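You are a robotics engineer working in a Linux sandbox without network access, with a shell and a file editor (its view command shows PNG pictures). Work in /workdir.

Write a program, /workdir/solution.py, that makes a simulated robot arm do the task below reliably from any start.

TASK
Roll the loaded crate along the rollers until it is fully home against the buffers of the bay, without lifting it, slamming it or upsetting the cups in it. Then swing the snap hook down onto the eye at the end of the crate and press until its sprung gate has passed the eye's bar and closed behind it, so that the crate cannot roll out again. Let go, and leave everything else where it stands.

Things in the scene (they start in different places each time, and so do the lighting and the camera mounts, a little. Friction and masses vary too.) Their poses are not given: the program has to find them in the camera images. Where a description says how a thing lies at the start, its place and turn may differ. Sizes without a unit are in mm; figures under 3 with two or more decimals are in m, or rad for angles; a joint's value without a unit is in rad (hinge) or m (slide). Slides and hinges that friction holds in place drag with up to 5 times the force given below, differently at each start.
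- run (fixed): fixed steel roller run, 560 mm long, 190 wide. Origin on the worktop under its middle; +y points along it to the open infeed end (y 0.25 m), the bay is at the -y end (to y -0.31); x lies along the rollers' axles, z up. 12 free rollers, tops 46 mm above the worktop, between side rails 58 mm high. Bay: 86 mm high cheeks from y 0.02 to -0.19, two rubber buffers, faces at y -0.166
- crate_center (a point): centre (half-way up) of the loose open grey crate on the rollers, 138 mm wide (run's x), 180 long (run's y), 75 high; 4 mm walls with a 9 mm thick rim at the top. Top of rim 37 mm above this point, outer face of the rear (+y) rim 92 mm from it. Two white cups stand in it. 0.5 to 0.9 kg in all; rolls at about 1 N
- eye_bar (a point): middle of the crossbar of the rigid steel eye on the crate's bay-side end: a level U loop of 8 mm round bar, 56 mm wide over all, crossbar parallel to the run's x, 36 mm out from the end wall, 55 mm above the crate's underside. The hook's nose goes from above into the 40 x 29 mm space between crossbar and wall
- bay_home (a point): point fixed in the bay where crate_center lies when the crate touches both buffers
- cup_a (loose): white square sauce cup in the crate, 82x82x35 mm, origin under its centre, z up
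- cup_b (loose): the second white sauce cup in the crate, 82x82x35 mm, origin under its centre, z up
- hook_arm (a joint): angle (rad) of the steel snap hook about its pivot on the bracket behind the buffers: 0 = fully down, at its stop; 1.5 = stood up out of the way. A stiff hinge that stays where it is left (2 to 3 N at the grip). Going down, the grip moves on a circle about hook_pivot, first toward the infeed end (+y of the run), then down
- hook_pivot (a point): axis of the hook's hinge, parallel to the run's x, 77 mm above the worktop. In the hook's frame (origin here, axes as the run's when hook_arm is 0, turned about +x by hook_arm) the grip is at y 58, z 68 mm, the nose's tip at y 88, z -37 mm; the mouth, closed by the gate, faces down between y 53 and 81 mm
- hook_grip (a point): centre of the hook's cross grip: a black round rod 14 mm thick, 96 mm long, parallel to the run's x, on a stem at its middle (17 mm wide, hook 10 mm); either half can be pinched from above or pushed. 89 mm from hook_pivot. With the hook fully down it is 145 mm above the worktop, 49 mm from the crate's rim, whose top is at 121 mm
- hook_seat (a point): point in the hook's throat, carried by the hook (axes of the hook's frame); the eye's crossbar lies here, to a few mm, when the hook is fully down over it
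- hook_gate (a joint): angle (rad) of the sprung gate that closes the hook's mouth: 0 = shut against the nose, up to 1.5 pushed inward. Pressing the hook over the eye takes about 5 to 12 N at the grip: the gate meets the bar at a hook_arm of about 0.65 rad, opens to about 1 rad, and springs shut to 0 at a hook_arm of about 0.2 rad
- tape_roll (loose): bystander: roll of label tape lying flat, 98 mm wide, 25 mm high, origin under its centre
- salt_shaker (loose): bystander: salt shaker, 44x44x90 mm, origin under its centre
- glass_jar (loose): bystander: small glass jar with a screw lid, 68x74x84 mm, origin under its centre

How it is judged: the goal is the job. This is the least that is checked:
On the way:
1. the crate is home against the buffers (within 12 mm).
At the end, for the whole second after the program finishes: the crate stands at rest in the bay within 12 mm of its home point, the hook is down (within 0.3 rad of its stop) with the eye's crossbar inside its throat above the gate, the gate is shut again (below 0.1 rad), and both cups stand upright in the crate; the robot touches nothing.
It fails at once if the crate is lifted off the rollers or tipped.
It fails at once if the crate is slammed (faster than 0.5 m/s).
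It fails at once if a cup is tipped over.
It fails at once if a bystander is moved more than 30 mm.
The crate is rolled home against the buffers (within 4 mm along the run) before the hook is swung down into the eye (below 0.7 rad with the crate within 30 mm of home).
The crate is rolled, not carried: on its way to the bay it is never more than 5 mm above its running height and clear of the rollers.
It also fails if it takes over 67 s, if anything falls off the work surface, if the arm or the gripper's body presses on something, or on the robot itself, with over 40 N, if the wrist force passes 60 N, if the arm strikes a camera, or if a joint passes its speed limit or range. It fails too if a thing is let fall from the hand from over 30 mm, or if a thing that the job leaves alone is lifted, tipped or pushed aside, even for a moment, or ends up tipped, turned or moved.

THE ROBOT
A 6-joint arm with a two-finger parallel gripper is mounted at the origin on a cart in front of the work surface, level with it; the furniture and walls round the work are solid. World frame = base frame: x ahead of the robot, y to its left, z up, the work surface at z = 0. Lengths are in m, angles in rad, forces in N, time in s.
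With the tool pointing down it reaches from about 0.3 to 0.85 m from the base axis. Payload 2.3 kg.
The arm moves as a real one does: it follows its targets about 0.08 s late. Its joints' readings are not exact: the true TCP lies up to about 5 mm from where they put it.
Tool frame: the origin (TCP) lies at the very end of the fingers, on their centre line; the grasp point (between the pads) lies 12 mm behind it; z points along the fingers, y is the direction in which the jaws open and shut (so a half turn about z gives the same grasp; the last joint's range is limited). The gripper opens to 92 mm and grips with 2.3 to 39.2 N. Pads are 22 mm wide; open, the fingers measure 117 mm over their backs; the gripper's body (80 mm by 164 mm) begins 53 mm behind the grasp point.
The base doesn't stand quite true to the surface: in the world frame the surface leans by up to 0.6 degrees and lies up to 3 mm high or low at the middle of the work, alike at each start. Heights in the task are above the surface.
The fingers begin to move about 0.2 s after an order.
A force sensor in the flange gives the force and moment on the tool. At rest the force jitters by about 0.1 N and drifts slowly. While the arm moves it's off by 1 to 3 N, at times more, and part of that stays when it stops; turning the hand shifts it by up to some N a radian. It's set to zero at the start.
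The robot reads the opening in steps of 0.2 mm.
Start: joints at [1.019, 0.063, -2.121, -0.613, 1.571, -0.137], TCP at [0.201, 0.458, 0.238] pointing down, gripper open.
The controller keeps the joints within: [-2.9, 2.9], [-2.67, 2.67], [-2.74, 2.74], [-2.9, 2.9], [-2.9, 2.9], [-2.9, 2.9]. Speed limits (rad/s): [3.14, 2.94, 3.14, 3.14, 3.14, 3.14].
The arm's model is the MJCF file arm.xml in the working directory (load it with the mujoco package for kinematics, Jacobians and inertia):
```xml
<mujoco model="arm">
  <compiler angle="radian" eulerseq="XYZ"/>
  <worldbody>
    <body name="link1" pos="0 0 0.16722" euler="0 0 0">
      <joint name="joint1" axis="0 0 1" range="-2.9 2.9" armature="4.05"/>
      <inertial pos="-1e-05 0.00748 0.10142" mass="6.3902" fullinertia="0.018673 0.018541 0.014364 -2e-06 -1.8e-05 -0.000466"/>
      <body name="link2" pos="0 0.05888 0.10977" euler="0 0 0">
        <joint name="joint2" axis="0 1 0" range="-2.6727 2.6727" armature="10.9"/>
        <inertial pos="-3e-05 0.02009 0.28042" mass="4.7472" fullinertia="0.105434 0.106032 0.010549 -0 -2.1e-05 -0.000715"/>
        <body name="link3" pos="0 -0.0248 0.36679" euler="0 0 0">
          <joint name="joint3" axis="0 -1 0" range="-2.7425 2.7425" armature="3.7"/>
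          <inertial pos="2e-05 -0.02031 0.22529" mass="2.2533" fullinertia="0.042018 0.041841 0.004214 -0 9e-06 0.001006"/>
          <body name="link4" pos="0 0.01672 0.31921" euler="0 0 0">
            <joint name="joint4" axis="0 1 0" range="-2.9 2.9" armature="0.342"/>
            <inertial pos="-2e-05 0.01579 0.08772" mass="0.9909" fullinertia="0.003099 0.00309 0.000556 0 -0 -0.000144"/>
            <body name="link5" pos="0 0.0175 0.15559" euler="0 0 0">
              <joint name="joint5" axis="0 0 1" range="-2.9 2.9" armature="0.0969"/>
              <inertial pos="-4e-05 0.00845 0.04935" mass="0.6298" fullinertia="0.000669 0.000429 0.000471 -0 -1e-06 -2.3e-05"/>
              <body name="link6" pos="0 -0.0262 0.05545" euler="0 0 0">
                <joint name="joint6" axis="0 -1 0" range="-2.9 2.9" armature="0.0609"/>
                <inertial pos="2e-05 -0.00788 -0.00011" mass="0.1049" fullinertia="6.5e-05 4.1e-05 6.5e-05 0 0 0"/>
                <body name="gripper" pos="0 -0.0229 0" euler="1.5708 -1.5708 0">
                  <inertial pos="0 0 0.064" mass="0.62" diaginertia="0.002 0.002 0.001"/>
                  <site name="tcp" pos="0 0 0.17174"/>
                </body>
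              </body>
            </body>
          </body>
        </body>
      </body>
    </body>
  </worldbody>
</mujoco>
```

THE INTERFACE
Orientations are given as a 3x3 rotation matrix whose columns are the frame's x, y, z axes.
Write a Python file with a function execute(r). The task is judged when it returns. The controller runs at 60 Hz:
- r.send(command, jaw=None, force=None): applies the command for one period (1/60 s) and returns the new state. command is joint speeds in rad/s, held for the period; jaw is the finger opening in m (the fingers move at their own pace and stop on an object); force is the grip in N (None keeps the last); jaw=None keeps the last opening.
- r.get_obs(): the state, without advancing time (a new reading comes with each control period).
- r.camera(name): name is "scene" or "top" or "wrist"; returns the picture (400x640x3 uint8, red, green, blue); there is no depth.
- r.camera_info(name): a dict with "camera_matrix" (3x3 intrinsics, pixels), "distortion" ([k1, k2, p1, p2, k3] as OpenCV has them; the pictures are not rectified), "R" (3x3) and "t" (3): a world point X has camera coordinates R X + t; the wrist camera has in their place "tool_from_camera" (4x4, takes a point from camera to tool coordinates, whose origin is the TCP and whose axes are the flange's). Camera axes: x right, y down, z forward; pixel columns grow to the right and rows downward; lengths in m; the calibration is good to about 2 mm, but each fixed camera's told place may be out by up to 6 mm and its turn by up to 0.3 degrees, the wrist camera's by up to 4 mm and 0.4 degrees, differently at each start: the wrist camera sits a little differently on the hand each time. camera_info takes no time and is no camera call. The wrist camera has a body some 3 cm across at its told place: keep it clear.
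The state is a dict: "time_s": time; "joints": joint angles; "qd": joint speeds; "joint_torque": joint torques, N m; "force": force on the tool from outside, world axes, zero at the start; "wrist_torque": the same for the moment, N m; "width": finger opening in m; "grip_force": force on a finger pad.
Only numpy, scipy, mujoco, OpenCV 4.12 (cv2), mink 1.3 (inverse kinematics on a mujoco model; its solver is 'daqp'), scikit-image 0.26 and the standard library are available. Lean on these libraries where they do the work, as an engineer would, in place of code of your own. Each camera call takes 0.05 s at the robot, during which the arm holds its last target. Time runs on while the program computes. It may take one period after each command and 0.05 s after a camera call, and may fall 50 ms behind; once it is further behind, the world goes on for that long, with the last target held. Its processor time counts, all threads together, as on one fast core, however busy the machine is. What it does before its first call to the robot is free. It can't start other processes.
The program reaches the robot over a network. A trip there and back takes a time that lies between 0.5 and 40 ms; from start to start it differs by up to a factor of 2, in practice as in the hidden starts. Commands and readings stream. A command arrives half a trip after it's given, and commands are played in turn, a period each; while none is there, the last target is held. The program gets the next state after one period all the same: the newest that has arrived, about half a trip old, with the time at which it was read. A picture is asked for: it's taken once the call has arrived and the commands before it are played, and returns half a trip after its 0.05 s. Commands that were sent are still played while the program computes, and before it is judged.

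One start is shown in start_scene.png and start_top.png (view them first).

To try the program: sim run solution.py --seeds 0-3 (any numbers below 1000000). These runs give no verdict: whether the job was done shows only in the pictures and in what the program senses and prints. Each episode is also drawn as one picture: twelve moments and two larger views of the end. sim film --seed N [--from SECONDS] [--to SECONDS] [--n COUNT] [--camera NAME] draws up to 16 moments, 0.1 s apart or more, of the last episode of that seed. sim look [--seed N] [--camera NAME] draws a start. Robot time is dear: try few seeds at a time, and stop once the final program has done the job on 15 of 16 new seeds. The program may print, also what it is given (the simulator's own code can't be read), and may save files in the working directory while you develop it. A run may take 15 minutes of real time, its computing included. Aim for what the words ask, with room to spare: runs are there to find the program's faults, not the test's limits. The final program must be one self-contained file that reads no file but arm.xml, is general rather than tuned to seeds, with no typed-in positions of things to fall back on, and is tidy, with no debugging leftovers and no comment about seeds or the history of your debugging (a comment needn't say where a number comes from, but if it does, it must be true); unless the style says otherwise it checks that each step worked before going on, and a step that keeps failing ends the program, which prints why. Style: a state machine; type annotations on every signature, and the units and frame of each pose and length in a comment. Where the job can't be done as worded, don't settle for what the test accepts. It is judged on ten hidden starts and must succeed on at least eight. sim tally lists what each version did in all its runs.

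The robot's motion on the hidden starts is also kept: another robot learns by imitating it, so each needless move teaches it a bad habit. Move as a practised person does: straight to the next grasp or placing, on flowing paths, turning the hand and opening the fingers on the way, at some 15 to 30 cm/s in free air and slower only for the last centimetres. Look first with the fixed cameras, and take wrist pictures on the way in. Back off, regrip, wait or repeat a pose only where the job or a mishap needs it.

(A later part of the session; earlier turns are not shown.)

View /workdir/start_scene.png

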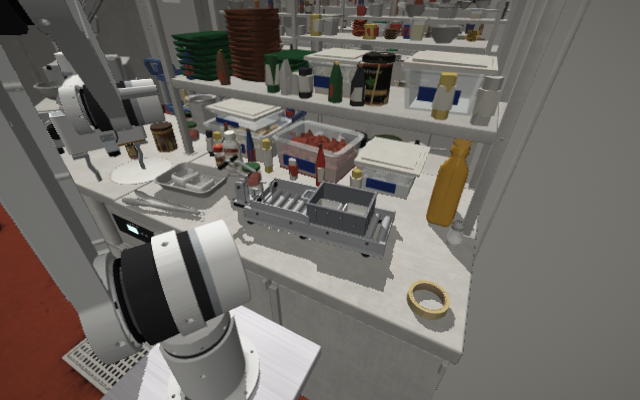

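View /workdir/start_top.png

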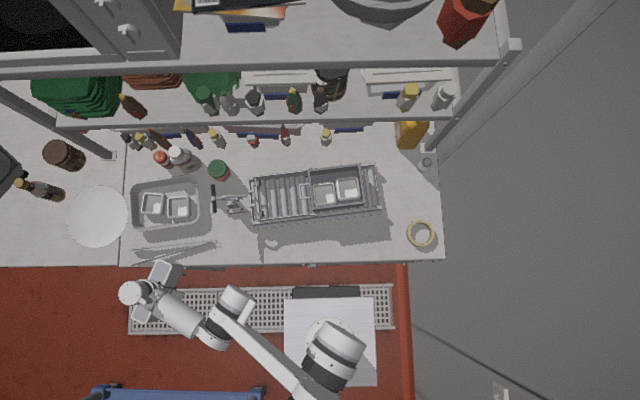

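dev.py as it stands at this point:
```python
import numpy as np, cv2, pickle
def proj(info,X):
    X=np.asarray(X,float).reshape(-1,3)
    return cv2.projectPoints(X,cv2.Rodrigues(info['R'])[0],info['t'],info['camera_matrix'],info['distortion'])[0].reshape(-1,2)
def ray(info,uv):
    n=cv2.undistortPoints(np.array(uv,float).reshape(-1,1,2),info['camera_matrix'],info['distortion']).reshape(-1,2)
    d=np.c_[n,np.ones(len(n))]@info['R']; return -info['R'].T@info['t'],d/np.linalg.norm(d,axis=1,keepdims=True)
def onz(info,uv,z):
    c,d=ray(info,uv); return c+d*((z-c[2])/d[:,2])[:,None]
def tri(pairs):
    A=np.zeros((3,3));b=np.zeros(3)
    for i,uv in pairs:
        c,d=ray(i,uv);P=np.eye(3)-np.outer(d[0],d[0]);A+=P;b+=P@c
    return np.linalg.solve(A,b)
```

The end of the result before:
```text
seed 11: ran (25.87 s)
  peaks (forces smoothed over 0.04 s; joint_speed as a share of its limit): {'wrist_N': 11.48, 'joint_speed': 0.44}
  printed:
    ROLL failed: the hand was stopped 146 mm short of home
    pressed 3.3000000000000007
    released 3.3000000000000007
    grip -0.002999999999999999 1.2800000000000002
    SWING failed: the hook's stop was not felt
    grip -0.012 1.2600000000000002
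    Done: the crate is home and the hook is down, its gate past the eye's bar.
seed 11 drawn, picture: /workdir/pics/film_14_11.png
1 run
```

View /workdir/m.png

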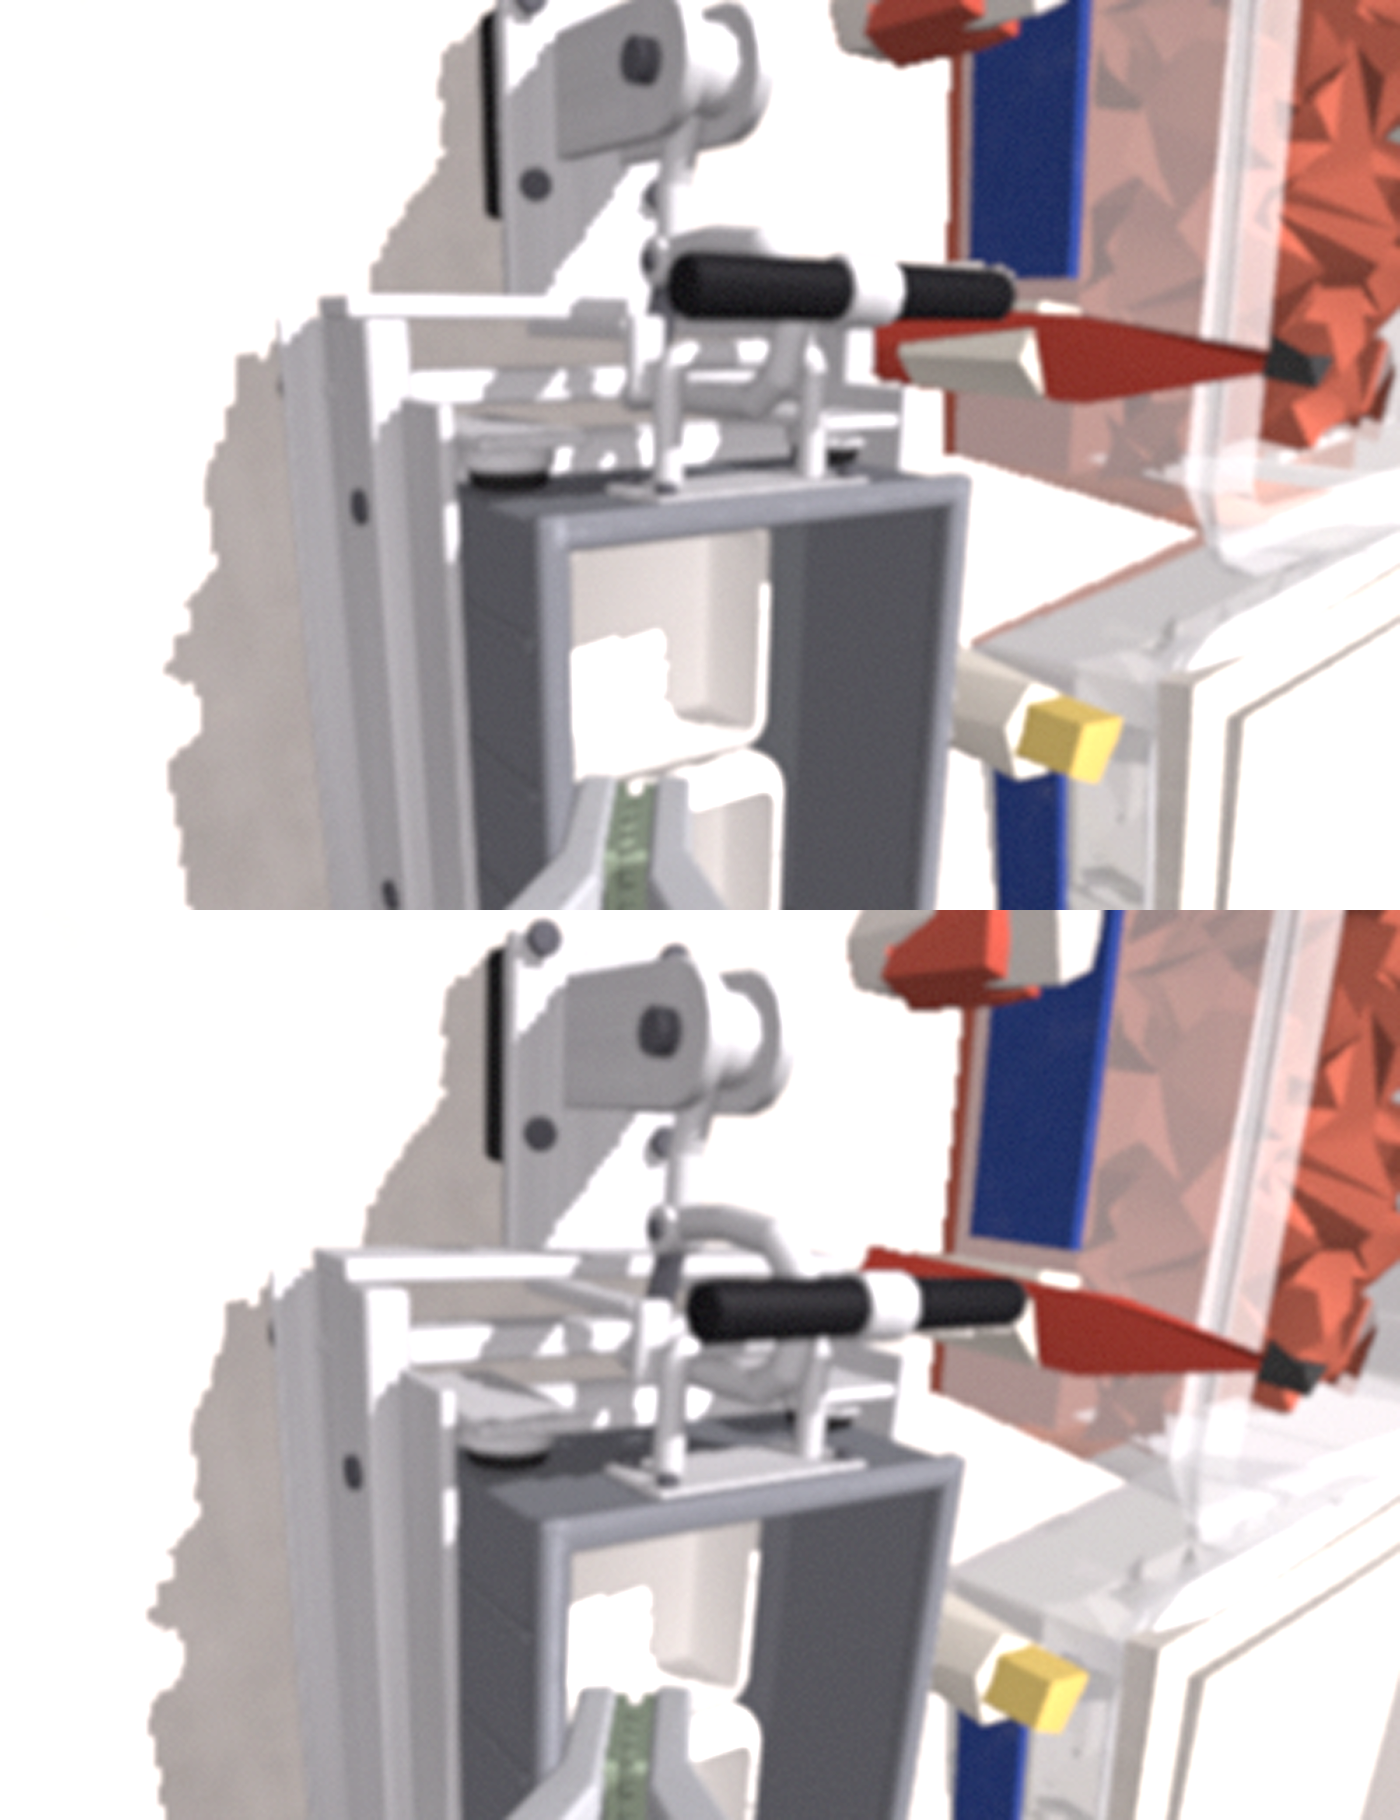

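```bash
cd /workdir; sim run wrap.py --seeds 1,38 | tee out.txt; python t11.py $(grep -oP '^\s+id \K\d+' out.txt); cat solution.py; awk 'length>112' solution.py
```

```text
seed 1: ran (13.64 s, 0.12 s of it while the program computed)
  peaks (forces smoothed over 0.04 s; joint_speed as a share of its limit): {'wrist_N': 21.9, 'joint_speed': 0.31}
  printed:
    Done: the crate is home and the hook is down, its gate past the eye's bar.
    reach_crate 3.13 shift [-4. 12.] hook 1.1 | roll 6.35 shift [-0.  -4.1] hook 1.1 | reach_hook 8.53 shift [ 1.5 -0. ] hook 1.06 | swing 11.35 shift [0. 0.] hook 0.03 | gate peak 20.9
    id 9018
seed 38: ran (13.57 s, 0.1 s of it while the program computed)
  peaks (forces smoothed over 0.04 s; joint_speed as a share of its limit): {'wrist_N': 17.15, 'joint_speed': 0.3}
  printed:
    Done: the crate is home and the hook is down, its gate past the eye's bar.
    reach_crate 3.35 shift [1. 7.] hook 1.19 | roll 6.18 shift [ 0.  -1.6] hook 1.19 | reach_hook 8.38 shift [1.5 0. ] hook 1.16 | swing 11.28 shift [0. 0.] hook 0.04 | gate peak 15.8
    id 5586
seed 1 drawn, picture: /workdir/pics/film_16_1.png
seed 38 drawn, picture: /workdir/pics/film_16_38.png
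2 run
9018 grip 1.05 next 0.37 | crate 0.79 next 0.56 | end crate 1.0 (0.63) | leave Fz -0.9 | peak home 8.3 | lag err 7.2 | Fend 1.8
5586 grip 1.14 next 0.39 | crate 0.88 next 0.64 | end crate 2.5 (0.60) | leave Fz -0.8 | peak home 8.1 | lag err 7.0 | Fend 0.7
"""Roll the crate home against the buffers and latch it with the snap hook.

Both jobs are done by pushing with the side of the closed fingers. The top camera finds
the run, wrist pictures on the way in refine the crate and the hook's grip, and the force
sensor tells when the crate is on the buffers, the gate has passed and the hook is down.

Lengths are in m, angles in rad, forces in N, times in s. Frames:
  world  the robot's base: x ahead, y to the left, z up from the worktop.
  run    on the worktop under the run's middle: x along the rollers' axles, +y toward the
         infeed end, z up.
  tool   at the fingertips (TCP): z along the fingers, y along the jaws' travel, the wrist
         camera on the +x side.
A "plan pose" is (x, y, yaw) of a level frame in the world frame.
"""
from __future__ import annotations

from collections import deque
from dataclasses import dataclass
from enum import Enum, auto
from typing import Any, Callable, Iterator, Sequence

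import cv2
import mink
import mujoco
import numpy as np
from scipy.interpolate import BSpline, CubicHermiteSpline
from scipy.spatial.transform import Rotation

Array = np.ndarray

# Run, crate and hook (m and rad; run frame unless noted).
HOME_Y = -0.076                 # crate's centre when it touches the buffers
INFEED_Y = 0.25                 # open end of the run
CRATE_HALF_LENGTH = 0.090       # centre to the outer face of an end wall
PIVOT = np.array([-0.272, 0.077])           # hook's hinge, (y, z)
GRIP_RADIUS = float(np.hypot(0.058, 0.068))  # hinge to the grip's axis
GRIP_PHASE = float(np.arctan2(0.068, 0.058))  # grip's elevation when the hook is down
ROD_RADIUS = 0.007
HOOK_UP_RANGE = (0.95, 1.65)    # hook angles searched at the start
GATE_MEETS, GATE_SHUTS = 0.65, 0.2          # hook angles

# Hand (m and rad). Pitch > 0 points the fingertips toward the bay.
FINGER_HALF_WIDTH = 0.011       # TCP to the fingers' pushing side, along tool x
TRAVEL_Z = 0.205                # TCP height that clears the raised hook
PUSH_Z = 0.086                  # TCP height on the crate's wall, close to the buffers' level
PUSH_PITCH = 0.21               # the fingertips meet the wall before the rim does
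PUSH_OFFSET = 0.015             # from the crate's centre line, toward the robot
GRIP_OFFSET = 0.030             # from the hook's stem to the middle of a half of the grip
PUSH_REACH = CRATE_HALF_LENGTH + FINGER_HALF_WIDTH  # crate's centre to the pushing TCP
SWING_PITCH = 0.26              # with the hook down; upright when it is raised
LEAN_BY_REACH = ((0.50, 0.62), (0.0, 0.35))  # world x of the work, and the hand's lean there
STANDOFF = 0.018                # gap behind the thing to be pushed while coming down
HOME_CREEP = 0.009              # the hand creeps from this far before the expected buffers
HOME_EARLY, HOME_LATE = 0.018, 0.028  # the buffers must be felt within this of where expected

# Motion (m/s, m/s^2, rad/s, s).
DT = 1 / 60
FREE_SPEED, NEAR_SPEED, ROLL_SPEED, PICTURE_SPEED = 0.28, 0.17, 0.16, 0.11
SWING_SPEED, TOUCH_SPEED, PRESS_SPEED, CREEP_SPEED = 0.08, 0.07, 0.055, 0.018
FREE_ACCELERATION, BEND_ACCELERATION = 0.7, 0.9
ROLL_BRAKING = 0.4              # gentler than the crate's own, so it stays on the fingers
JOINT_SPEED_LIMIT = 2.0
UNLOAD_TIME = 0.4               # to come off a contact
PICTURE_AGE = 0.05              # a picture is this much older than the reading after it

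# Forces (N).
GRIP_FORCE = 15.0
BUMP_FORCE = 14.0               # an obstacle, where little or no contact is expected
BUFFER_FORCE = 4.0              # rise over the rolling force
GATE_FORCE = 2.0                # least drop as the gate slips past the bar
STOP_FORCE = 5.0                # rise over the hinge's drag
PRESS_LIMIT = 45.0

# Least scores at which a fit to a picture is believed.
MIN_GRIP_CONTRAST = 0.45
MIN_EDGE_SCORE = 0.28
MIN_BAY_SCORE = 0.5
MIN_CRATE_SCORE = 0.25
TOP_CAMERA_ERROR = 0.012        # m, the most that is put down to its calibration
MAX_ATTEMPTS = 3


class StepFailed(Exception):
    """A step's check did not pass; the message says why."""


# ---------------------------------------------------------------------------- geometry

def place(pose: Array, points: Array) -> Array:
    """World positions (..., n, 3) of points (n, 3) given in the frames of plan poses (..., 3)."""
    x, y, yaw = (pose[..., i, None] for i in range(3))
    c, s = np.cos(yaw), np.sin(yaw)
    px, py, pz = points.T
    return np.stack(np.broadcast_arrays(x + c * px - s * py, y + s * px + c * py, pz), axis=-1)


def moved(pose: Array, dx: Array | float, dy: Array | float, turn: Array | float = 0.0) -> Array:
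    """Plan poses (..., 3) turned (rad), then shifted by (dx, dy) (m) along their own axes."""
    yaw = pose[..., 2] + turn
    c, s = np.cos(yaw), np.sin(yaw)
    x, y = pose[..., 0] + c * dx - s * dy, pose[..., 1] + s * dx + c * dy
    return np.stack(np.broadcast_arrays(x, y, yaw), axis=-1)


def grid(*axes: Array) -> list[Array]:
    """Every combination of the axes' values, as one flat array per axis."""
    return [a.ravel() for a in np.meshgrid(*axes, indexing="ij")]


def span(half_width: float, step: float) -> Array:
    """Evenly spaced values from -half_width to half_width."""
    return np.linspace(-half_width, half_width, 2 * round(half_width / step) + 1)


def grip_position(angle: Array | float) -> Array:
    """(y, z) of the grip's axis (m, run frame) at a hook angle (rad)."""
    elevation = angle + GRIP_PHASE
    return PIVOT + GRIP_RADIUS * np.stack([np.cos(elevation), np.sin(elevation)], axis=-1)


def edge_model(segments: Sequence[tuple[tuple[float, ...], tuple[float, ...]]]) -> Array:
    """Points about 8 mm apart on straight edges, each with a neighbour along its edge: (2, n, 3), m."""
    samples = []
    for start, end in np.array(segments):
        length = np.linalg.norm(end - start)
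        points = np.linspace(start, end, int(length / 0.008) + 2)
        samples.append([points, points + (end - start) * 0.002 / length])
    return np.concatenate(samples, axis=1)


def crate_outline(inset: float, z: float) -> Array:
    """Points (n, 3), m, round the crate at height z, this far inside the rim's outer face."""
    along = np.linspace(-1, 1, 12)
    return np.array([(side * (0.071 - inset), 0.075 * t, z) for side in (-1, 1) for t in along]
                    + [(0.054 * t, side * (0.092 - inset), z) for side in (-1, 1) for t in along])


# The run's lengthwise edges (m, run frame): the bay's cheeks and the side rails.
RUN_EDGES = edge_model(
    [((x, -0.186, 0.086), (x, 0.0, 0.086)) for x in (-0.076, 0.076)]
    + [((x, -0.21, z), (x, INFEED_Y, z)) for x in (-0.088, 0.088) for z in (0.058, 0.01)])
# Pairs of a dark and a light point (m, run frame): the rubber buffers against the steel
# around them, and the flanks of the bay's rollers against their tops.
BAY_MARKS = np.array(
    [((side * x, -0.169, 0.076), (side * (x - inward), -0.169 + ahead, 0.076))
     for side in (-1, 1) for x in np.linspace(0.048, 0.064, 6)
     for inward, ahead in ((0.0, 0.010), (0.024, 0.0))]
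    + [((x, y + flank, 0.035), (x, y, 0.046))
       for x in (-0.03, 0.03) for y in (-0.127, -0.0905, -0.054) for flank in (-0.0115, 0.0115)])
# Dark and light pairs on the crate (m, from the worktop under its centre). The rim's top is
# lighter than the inside next to it and than the walls below it, and darker than the cups.
RIM = crate_outline(0.005, 0.118)
RIM_MARKS = np.vstack([np.stack([crate_outline(0.0125, 0.118), RIM], axis=1),
                       np.stack([crate_outline(0.004, 0.07), RIM], axis=1)])
CUPS = RIM * [0.1, 0.1, 0.0] + np.sign(RIM) * [0.0, 0.038, 0.06]
CRATE_MARKS = np.vstack([RIM_MARKS, np.stack([RIM, CUPS], axis=1)])


# ---------------------------------------------------------------------------- perception

class View:
    """An undistorted picture, as log brightness, with the pose of its camera."""

    def __init__(self, picture: Array, info: dict[str, Any], camera_from_world: Array) -> None:
        """camera_from_world: 3x4, takes a world point (m) to camera coordinates."""
        matrix = np.asarray(info["camera_matrix"])
        brightest = cv2.max(cv2.max(picture[..., 0], picture[..., 1]), picture[..., 2])
        straight = cv2.undistort(brightest, matrix, np.asarray(info["distortion"]))
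        self.light = np.log(straight.astype(np.float32) + 8)
        smooth = cv2.GaussianBlur(self.light, (0, 0), 0.7)
        self.gradient = cv2.merge([cv2.Sobel(smooth, -1, 1, 0, scale=1 / 8),
                                   cv2.Sobel(smooth, -1, 0, 1, scale=1 / 8)])
        self.projection = matrix @ camera_from_world
        self.centre = -camera_from_world[:, :3].T @ camera_from_world[:, 3]  # m, world

    def project(self, points: Array) -> Array:
        """Pixels (..., 2) of world points (..., 3), m."""
        uvw = points @ self.projection[:, :3].T + self.projection[:, 3]
        return (uvw[..., :2] / uvw[..., 2:]).astype(np.float32)

    def on_level(self, pixels: Array, z: float) -> Array:
        """World points (n, 3), m, at height z that show at the pixels (n, 2)."""
        rays = np.linalg.solve(self.projection[:, :3], np.c_[pixels, np.ones(len(pixels))].T).T
        return self.centre + rays * (z - self.centre[2]) / rays[:, 2:]

    def sample(self, image: Array, points: Array) -> Array:
        """The image's values at world points (m, n, 3), m."""
        return cv2.remap(image, self.project(points), None, cv2.INTER_LINEAR,
                         borderMode=cv2.BORDER_REPLICATE)

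    def edge_score(self, poses: Array, edges: Array) -> Array:
        """How well (0 to 1) the edge model lies on the picture's edges, at similar plan poses (m, 3)."""
        start, end = self.project(place(poses[len(poses) // 2], edges.reshape(-1, 3))).reshape(2, -1, 2)
        along = (end - start) / np.linalg.norm(end - start, axis=1, keepdims=True)
        gradient = self.sample(self.gradient, place(poses, edges[0]))
        across = np.abs(gradient[..., 0] * along[:, 1] - gradient[..., 1] * along[:, 0])
        return np.mean(across / (across + 0.08), axis=1)

    def mark_score(self, poses: Array, marks: Array) -> Array:
        """How well (-1 to 1) dark and light marks (n, 2, 3) match the picture, at plan poses (m, 3)."""
        dark, light = (self.sample(self.light, place(poses, marks[:, i])) for i in range(2))
        return np.mean(np.tanh((light - dark) / 0.4), axis=1)

    def grip_contrast(self, poses: Array, heights: Array | float) -> Array:
        """Log contrast of the black grip against its surround, at plan poses (m, 3) and heights (m)."""
        half = np.linspace(0.012, 0.045, 5)
        xs = np.r_[-half, half]
        dark = np.array([(x, y, 0.0) for y in (-0.004, 0.004) for x in xs])
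        flanks = np.array([(x, y, 0.0) for y in (-0.011, 0.011) for x in xs])
        ends = np.array([(x, 0.0, 0.0) for x in (-0.053, -0.004, 0.004, 0.053)])
        points = place(poses, np.vstack([dark, flanks, ends]))
        points[..., 2] = np.reshape(heights, (-1, 1))
        light = self.sample(self.light, points)
        surround = np.minimum(light[:, 20:30].mean(axis=1), light[:, 30:40].mean(axis=1))
        return 0.6 * surround + 0.4 * light[:, 40:].mean(axis=1) - light[:, :20].mean(axis=1)


def grip_candidates(view: View) -> Iterator[Array]:
    """Plan poses (x along the rod) of what looks like the raised grip within reach, best first."""
    z = float(grip_position(np.mean(HOOK_UP_RANGE))[1])
    thin_dark = cv2.morphologyEx(view.light, cv2.MORPH_BLACKHAT, np.ones((9, 9), np.uint8))
    thin_dark = cv2.GaussianBlur(thin_dark, (0, 0), 1.5)
    rows, columns = np.nonzero(thin_dark == cv2.dilate(thin_dark, np.ones((5, 5), np.uint8)))
    spots = view.on_level(np.c_[columns, rows], z) * [1, 1, 0]
    in_reach = (spots[:, 0] > 0.3) & (np.linalg.norm(spots, axis=1) < 0.85)
    spots = spots[in_reach][np.argsort(-thin_dark[rows, columns][in_reach])[:50]]
    # Each dark spot may lie anywhere on one half of the rod.
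    spot, yaw, offset = grid(np.arange(len(spots)), span(np.pi, 0.13), np.linspace(0.014, 0.042, 5))
    poses = moved(spots[spot], offset, 0.0, yaw)
    contrast = view.grip_contrast(poses, z)
    for _ in range(5):
        pose = poses[np.argmax(contrast)]
        contrast[np.linalg.norm(poses[:, :2] - pose[:2], axis=1) < 0.02] = -np.inf
        for _ in range(2):
            nearby = moved(pose, *grid(span(0.005, 0.001), span(0.003, 0.001), span(0.08, 0.02)))
            pose = nearby[np.argmax(view.grip_contrast(nearby, z))]
        yield pose


def fit_crate(view: View, poses: Array, marks: Array) -> Array:
    """The plan pose, of those given (m, 3), at which the crate's marks fit the picture best."""
    scores = view.mark_score(poses, marks)
    if scores.max() < MIN_CRATE_SCORE:
        raise StepFailed(f"the crate does not show (score {scores.max():.2f})")
    return poses[np.argmax(scores)]


@dataclass
class Layout:
    """Where things are."""
    run: Array          # plan pose of the run frame
    crate: Array        # (x, y) of the crate's centre, m, run frame
    hook_angle: float   # rad

    def world(self, x: float, y: float, z: float) -> Array:
        """World position (m) of a point of the run frame."""
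        return place(self.run, np.array([[x, y, z]]))[0]

    def local(self, point: Array) -> Array:
        """Run-frame position (m) of a world point."""
        return (point - self.world(0, 0, 0)) @ self.axes

    @property
    def axes(self) -> Array:
        """The run frame's axes as columns, in the world frame."""
        return Rotation.from_euler("z", self.run[2]).as_matrix()

    @property
    def near_side(self) -> float:
        """Sign of run x on the side that faces the robot."""
< truncated lines 288-387 >
...f.task = mink.FrameTask("tcp", "site", position_cost=1.0, orientation_cost=0.3)
        self.state = robot.get_obs()
        self.target = mink.Configuration(self.model, np.array(self.state["joints"]))
        self.position, self.axes = self.tool_pose()     # as last commanded: m, world
        self.velocity = np.zeros(3)                     # as last commanded: m/s, world
        self.forces = deque([np.zeros(3)], maxlen=3)    # latest readings: N, world

    def tool_pose(self, joints: Array | None = None) -> tuple[Array, Array]:
        """TCP position (m) and tool axes in the world frame, by default as last measured."""
        self.data.qpos[:] = self.state["joints"] if joints is None else joints
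        mujoco.mj_kinematics(self.model, self.data)
        site = self.data.site("tcp")
        return site.xpos.copy(), site.xmat.reshape(3, 3).copy()

    @property
    def force(self) -> Array:
        """Force on the tool without single spikes (N, world)."""
        return np.median(self.forces, axis=0)

    def follow(self, waypoints: Sequence[Waypoint], end_speed: float = 0.0,
               braking: float = FREE_ACCELERATION) -> Iterator[float]:
        """Carry on from the present motion along the waypoints; yields the time (s) each period."""
        speed = float(np.linalg.norm(self.velocity))
        lead_in = [Waypoint(self.position, self.axes, speed)]
        if speed > TOUCH_SPEED:
            lead_in.append(Waypoint(self.position + 0.1 * self.velocity, self.axes, waypoints[0].speed))
        path = plan([*lead_in, *waypoints], speed, end_speed, braking)
        for tick, (position, axes) in enumerate(zip(*path)):
            self.task.set_target(mink.SE3.from_rotation_and_translation(mink.SO3.from_matrix(axes), position))
            rates = mink.solve_ik(self.target, [self.task], DT, "daqp", damping=1e-6)
            rates /= max(1.0, np.abs(rates).max() / JOINT_SPEED_LIMIT)
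            self.target.integrate_inplace(rates, DT)
            self.velocity = (position - self.position) / DT
            self.position, self.axes = position, axes
            self.state = self.robot.send(rates, jaw=0.0, force=GRIP_FORCE)
            self.forces.append(self.state["force"])
            yield tick * DT

    def halt(self) -> None:
        """Drop the present motion: the next one starts from rest."""
        self.velocity = np.zeros(3)

    def move_freely(self, waypoints: Sequence[Waypoint], end_speed: float = 0.0) -> None:
        """Follow a path on which nothing should be met, once the last contact is left behind."""
        for elapsed in self.follow(waypoints, end_speed):
            if elapsed > UNLOAD_TIME and np.linalg.norm(self.force) > BUMP_FORCE:
                raise StepFailed("the hand met an obstacle")
        if np.linalg.norm(self.tool_pose()[0] - self.position) > 0.03:
            raise StepFailed("the hand did not get to where it was sent")

    def fixed_view(self, name: str) -> View:
        """A picture from a fixed camera."""
        info = self.robot.camera_info(name)
        return View(self.robot.camera(name), info, np.c_[info["R"], info["t"]])

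    def wrist_view(self) -> View:
        """A wrist picture, with the pose that the moving hand had when it was taken."""
        before = self.state
        picture = self.robot.camera("wrist")
        after = self.state = self.robot.get_obs()
        joints = CubicHermiteSpline(*([before[key], after[key]] for key in ("time_s", "joints", "qd")))
        world_from_tool = np.eye(4)
        world_from_tool[:3, 3], world_from_tool[:3, :3] = self.tool_pose(
            joints(max(before["time_s"], after["time_s"] - PICTURE_AGE)))
        info = self.robot.camera_info("wrist")
        return View(picture, info, np.linalg.inv(world_from_tool @ info["tool_from_camera"])[:3])


# ---------------------------------------------------------------------------- the job

class State(Enum):
    LOOK = auto()
    REACH_CRATE = auto()
    ROLL = auto()
    REACH_HOOK = auto()
    SWING = auto()
    RELEASE = auto()
    DONE = auto()


class Job:
    """The state machine. Each step checks its result and returns the next state."""

    def __init__(self, robot: Any) -> None:
        self.arm = Arm(robot)
        self.layout: Layout
        self.run_doubt = TOP_CAMERA_ERROR   # how far a wrist picture may still move the run, m
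        self.gate_peak = -np.inf            # greatest push while the gate was on the bar, N

    def run(self) -> None:
        # For each state: its step, and where to take up the job again if the step fails.
        steps: dict[State, tuple[Callable[[], State], State]] = {
            State.LOOK: (self.look, State.LOOK),
            State.REACH_CRATE: (self.reach_crate, State.REACH_CRATE),
            State.ROLL: (self.roll, State.REACH_CRATE),
            State.REACH_HOOK: (self.reach_hook, State.REACH_HOOK),
            State.SWING: (self.swing, State.REACH_HOOK),
            State.RELEASE: (self.release, State.RELEASE),
        }
        failures = dict.fromkeys(steps, 0)
        state = State.LOOK
        while state is not State.DONE:
            step, retry = steps[state]
            try:
                state = step()
            except StepFailed as reason:
                failures[state] += 1
                print(f"{state.name} failed: {reason}")
                if state is not State.LOOK:
                    self.withdraw()
                if failures[state] == MAX_ATTEMPTS:
                    print(f"Giving up: {state.name} failed {MAX_ATTEMPTS} times.")
                    return
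                state = retry
        print("Done: the crate is home and the hook is down, its gate past the eye's bar.")

    # Hand poses.

    def hand_axes(self, pitch: float, far_x: float) -> Array:
        """Tool axes (world): the camera toward the bay, the fingers pitched (rad) along the run.

        The farther ahead the work (far_x: m, world), the more the hand leans back toward
        the robot, which keeps its wide body clear of the shelves and what stands under them.
        """
        lean = self.layout.near_side * np.interp(far_x, *LEAN_BY_REACH)
        down = np.array([[0.0, -1.0, 0.0], [-1.0, 0.0, 0.0], [0.0, 0.0, -1.0]])
        return self.layout.axes @ Rotation.from_euler("yx", [lean, -pitch]).as_matrix() @ down

    def behind_crate(self, gap: float, z: float, speed: float) -> Waypoint:
        """The fingertips a gap (m, along the run) behind the crate's rear wall, at height z (m)."""
        layout = self.layout
        x = layout.crate[0] + layout.near_side * PUSH_OFFSET
        far_x = max(layout.world(x, y, 0)[0] for y in (0.0, INFEED_Y))
        return Waypoint(layout.world(x, layout.crate[1] + PUSH_REACH + gap, z),
                        self.hand_axes(PUSH_PITCH, far_x), speed)

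    def hook_axes(self, pitch: float) -> Array:
        """Tool axes (world) for work at the hook, at a pitch (rad)."""
        layout = self.layout
        return self.hand_axes(pitch, layout.world(layout.near_side * GRIP_OFFSET, PIVOT[0], 0)[0])

    def on_grip(self, angle: float, speed: float) -> Waypoint:
        """The fingers' side against the near half of the grip, with the hook at an angle (rad).

        The hand turns a little with the hook, and slides on the rod so that friction helps:
        upward while the grip rises, downward while it falls.
        """
        rod = self.layout.world(self.layout.near_side * GRIP_OFFSET, *grip_position(angle))
        axes = self.hook_axes(SWING_PITCH * (1 - angle / np.mean(HOOK_UP_RANGE)))
        overlap = 0.018 + 0.016 * (angle - GATE_MEETS) ** 2     # rod to fingertips, m
        return Waypoint(rod + axes @ [FINGER_HALF_WIDTH + ROD_RADIUS, 0.0, overlap], axes, speed)

    def felt_hook_angle(self) -> float:
        """The hook's angle (rad) if its grip lies against the fingers as they are measured."""
        position, axes = self.arm.tool_pose()
        normal = -(axes[:, 0] @ self.layout.axes)[1:]
        ahead = (self.layout.local(position)[1:] - PIVOT) @ normal + FINGER_HALF_WIDTH + ROD_RADIUS
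        return float(np.arctan2(normal[1], normal[0]) + np.arccos(np.clip(ahead / GRIP_RADIUS, -1, 1))
                     - GRIP_PHASE)

    # Steps.

    def look(self) -> State:
        self.layout = find_layout(self.arm.fixed_view("top"))
        return State.REACH_CRATE

    def reach_crate(self) -> State:
        """Sweep in along the run, closing the fingers, and see the crate from close above."""
        layout = self.layout
        above = self.behind_crate(-0.03, TRAVEL_Z - 0.005, FREE_SPEED)
        path = [above]
        if np.linalg.norm(above.position - self.arm.position) > 0.3:   # curve in over the bay
            path.insert(0, Waypoint(layout.world(0.0, -0.15, TRAVEL_Z + 0.03), above.axes, FREE_SPEED))
        self.arm.move_freely(path, PICTURE_SPEED)
        crate = refine_crate(self.arm.wrist_view(), layout)
        # The first time, the difference is the top camera's error, which the whole run shares.
        error = np.clip(crate - layout.crate, -self.run_doubt, self.run_doubt)
        layout.run, layout.crate = moved(layout.run, *error), crate - error
        self.run_doubt = 0.0
        if self.arm.state["width"] > 0.006:
            raise StepFailed("the fingers have not closed")
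        return State.ROLL

    def roll(self) -> State:
        """Come down behind the crate and push it along until the buffers push back."""
        layout, arm = self.layout, self.arm
        home = HOME_Y - layout.crate[1]     # the gap at which the crate is home, m
        path = [self.behind_crate(STANDOFF, TRAVEL_Z - 0.025, NEAR_SPEED),
                self.behind_crate(STANDOFF, PUSH_Z + 0.011, NEAR_SPEED)]
        if home + HOME_CREEP < -0.02:
            path += [self.behind_crate(-0.008, PUSH_Z + 0.009, TOUCH_SPEED),
                     self.behind_crate(home + HOME_CREEP, PUSH_Z, ROLL_SPEED)]
        path.append(self.behind_crate(home - HOME_LATE, PUSH_Z, CREEP_SPEED))
        pushes: deque[float] = deque(maxlen=30)     # N
        for _ in arm.follow(path, braking=ROLL_BRAKING):
            _, y, z = layout.local(arm.tool_pose()[0])
            if z < PUSH_Z + 0.015:
                layout.crate[1] = min(layout.crate[1], y - PUSH_REACH)
            short = y - PUSH_REACH - HOME_Y
            pushes.append(arm.force @ layout.axes[:, 1])
            if short < HOME_EARLY and pushes[-1] - np.median(pushes) > BUFFER_FORCE:
                arm.halt()
                layout.run = moved(layout.run, 0.0, short)      # touch is surer than sight
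                layout.crate[1] = HOME_Y
                return State.REACH_HOOK
            if np.linalg.norm(arm.force) > BUMP_FORCE:
                raise StepFailed(f"the hand was stopped {1000 * short:.0f} mm short of home")
        raise StepFailed("the buffers were not felt")

    def reach_hook(self) -> State:
        """Leave the crate, pass over it and see the hook's grip from close above."""
        layout = self.layout
        y = grip_position(max(layout.hook_angle, GATE_SHUTS))[0] + 0.012
        path = [Waypoint(layout.world(layout.near_side * GRIP_OFFSET, y, TRAVEL_Z),
                         self.hook_axes(0.0), FREE_SPEED)]
        if layout.local(self.arm.position)[1] > HOME_Y:
            # Come level off the wall before rising, so as not to drag the crate upward.
            path[:0] = [self.behind_crate(0.008, PUSH_Z, NEAR_SPEED),
                        self.behind_crate(STANDOFF, PUSH_Z + 0.008, NEAR_SPEED),
                        self.behind_crate(STANDOFF, TRAVEL_Z - 0.02, NEAR_SPEED),
                        self.behind_crate(-0.08, TRAVEL_Z, FREE_SPEED)]
        self.arm.move_freely(path, PICTURE_SPEED)
        x, layout.hook_angle = refine_grip(self.arm.wrist_view(), layout)
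        layout.run = moved(layout.run, x, 0.0)
        return State.SWING

    def swing(self) -> State:
        """Come down behind the grip and push it round, through the gate, to the hook's stop."""
        layout, arm = self.layout, self.arm
        angles = np.arange(layout.hook_angle + 0.05, -0.3, -0.08)
        speeds = np.select([angles > GATE_MEETS, angles > 0.04], [SWING_SPEED, PRESS_SPEED], CREEP_SPEED)
        arc = [self.on_grip(angle, speed) for angle, speed in zip(angles, speeds)]
        behind = arc[0].position - STANDOFF * layout.axes[:, 1]
        path = [Waypoint(np.r_[behind[:2], TRAVEL_Z - 0.005], arc[0].axes, NEAR_SPEED),
                Waypoint(behind, arc[0].axes, NEAR_SPEED), *arc]
        touched = False
        drag = np.inf       # least push since the gate has passed, N
        for _ in arm.follow(path):
            touched = touched or np.linalg.norm(arm.position - arc[0].position) < 0.004
            if np.linalg.norm(arm.force) > (PRESS_LIMIT if touched else BUMP_FORCE):
                raise StepFailed(f"the hand was stopped with the hook at {layout.hook_angle:.2f} rad")
            if not touched:
                continue
            angle = self.felt_hook_angle()
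            layout.hook_angle = min(layout.hook_angle, angle)
            elevation = angle + GRIP_PHASE
            push = arm.force @ layout.axes @ [0.0, -np.sin(elevation), np.cos(elevation)]
            if GATE_SHUTS < angle < GATE_MEETS:
                self.gate_peak = max(self.gate_peak, push)
            elif angle <= GATE_SHUTS:
                drag = min(drag, push)
                # A rise is taken for the stop the more readily, the nearer it is to where the stop should be.
                if push - drag > STOP_FORCE * np.interp(angle, [0.08, GATE_SHUTS], [1.0, 4.0]):
                    arm.halt()
                    if self.gate_peak - drag < GATE_FORCE:
                        raise StepFailed("the hook is down, but its gate was not felt to pass the eye's bar")
                    return State.RELEASE
        raise StepFailed("the hook's stop was not felt")

    def release(self) -> State:
        """Leave the grip the way the fingers came, and rise clear."""
        back, up = -self.layout.axes[:, 1], np.array([0.0, 0.0, 1.0])
        start, axes = self.arm.position, self.arm.axes
        self.arm.move_freely([Waypoint(start + 0.022 * back + 0.014 * up, axes, NEAR_SPEED),
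                              Waypoint(start + 0.030 * back + 0.055 * up, axes, NEAR_SPEED)])
        return State.DONE

    def withdraw(self) -> None:
        """After a failure: back away from whatever the hand presses on, and rise above the work."""
        arm = self.arm
        arm.halt()
        away = arm.position + 0.02 * arm.force / max(np.linalg.norm(arm.force), BUMP_FORCE)
        away[2] = max(away[2], arm.position[2]) + 0.003
        for _ in arm.follow([Waypoint(away, arm.axes, TOUCH_SPEED),
                             Waypoint(np.r_[away[:2], TRAVEL_Z + 0.025], arm.axes, NEAR_SPEED)]):
            pass


def execute(r: Any) -> None:
    """Do the job with the robot r."""
    Job(r).run()
```

```bash
cd /workdir; cat > t12.py <<'E'
from dev import *; import solution as S
np.set_printoptions(precision=3,suppress=True,linewidth=200)
d=pickle.load(open('data/s0.pkl','rb'));T=d['top_info'];Sc=d['scene_info']
print('counter corner',onz(T,(452,262),0),onz(Sc,(462,347),0),'back',onz(T,(447,155),0))
print('floor/wall',[onz(T,u,z) for u in ((412,275),(414,390)) for z in (-.85,-.92)])
print('cart leg foot', tri([(T,(120,390)),(Sc,(0,0))])*0)
Ls=pickle.load(open('layouts.pkl','rb'));y=np.array([S.Layout(*l).world(0,l[1][1]+.119,0) for l in Ls]);k=np.argsort(y[:,1])[:8];print(k,y[k,:2].T,np.sort([l[0][1] for l in Ls])[:8])
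cv2.imwrite('m.png',np.hstack([cv2.resize(d['top'][:,340:640,::-1],None,fx=2.5,fy=2.5),cv2.resize(d['scene'][:,380:640,::-1],None,fx=2.5,fy=2.5)]))
E
python t12.py
```

View /workdir/m.png

```text
counter corner [[ 0.282 -0.424  0.   ]] [[ 0.256 -0.432  0.   ]] back [[ 0.676 -0.426  0.   ]]
floor/wall [array([[ 0.217, -0.47 , -0.85 ]]), array([[ 0.215, -0.486, -0.92 ]]), array([[-0.401, -0.463, -0.85 ]]), array([[-0.421, -0.479, -0.92 ]])]
cart leg foot [0. 0. 0.]
[27 66 38 34 44 68  7 92] [[ 0.514  0.531  0.518  0.55   0.559  0.519  0.531  0.478]
 [-0.332 -0.329 -0.329 -0.321 -0.311 -0.307 -0.307 -0.306]] [-0.142 -0.09  -0.086 -0.083 -0.076 -0.075 -0.072 -0.07 ]
```

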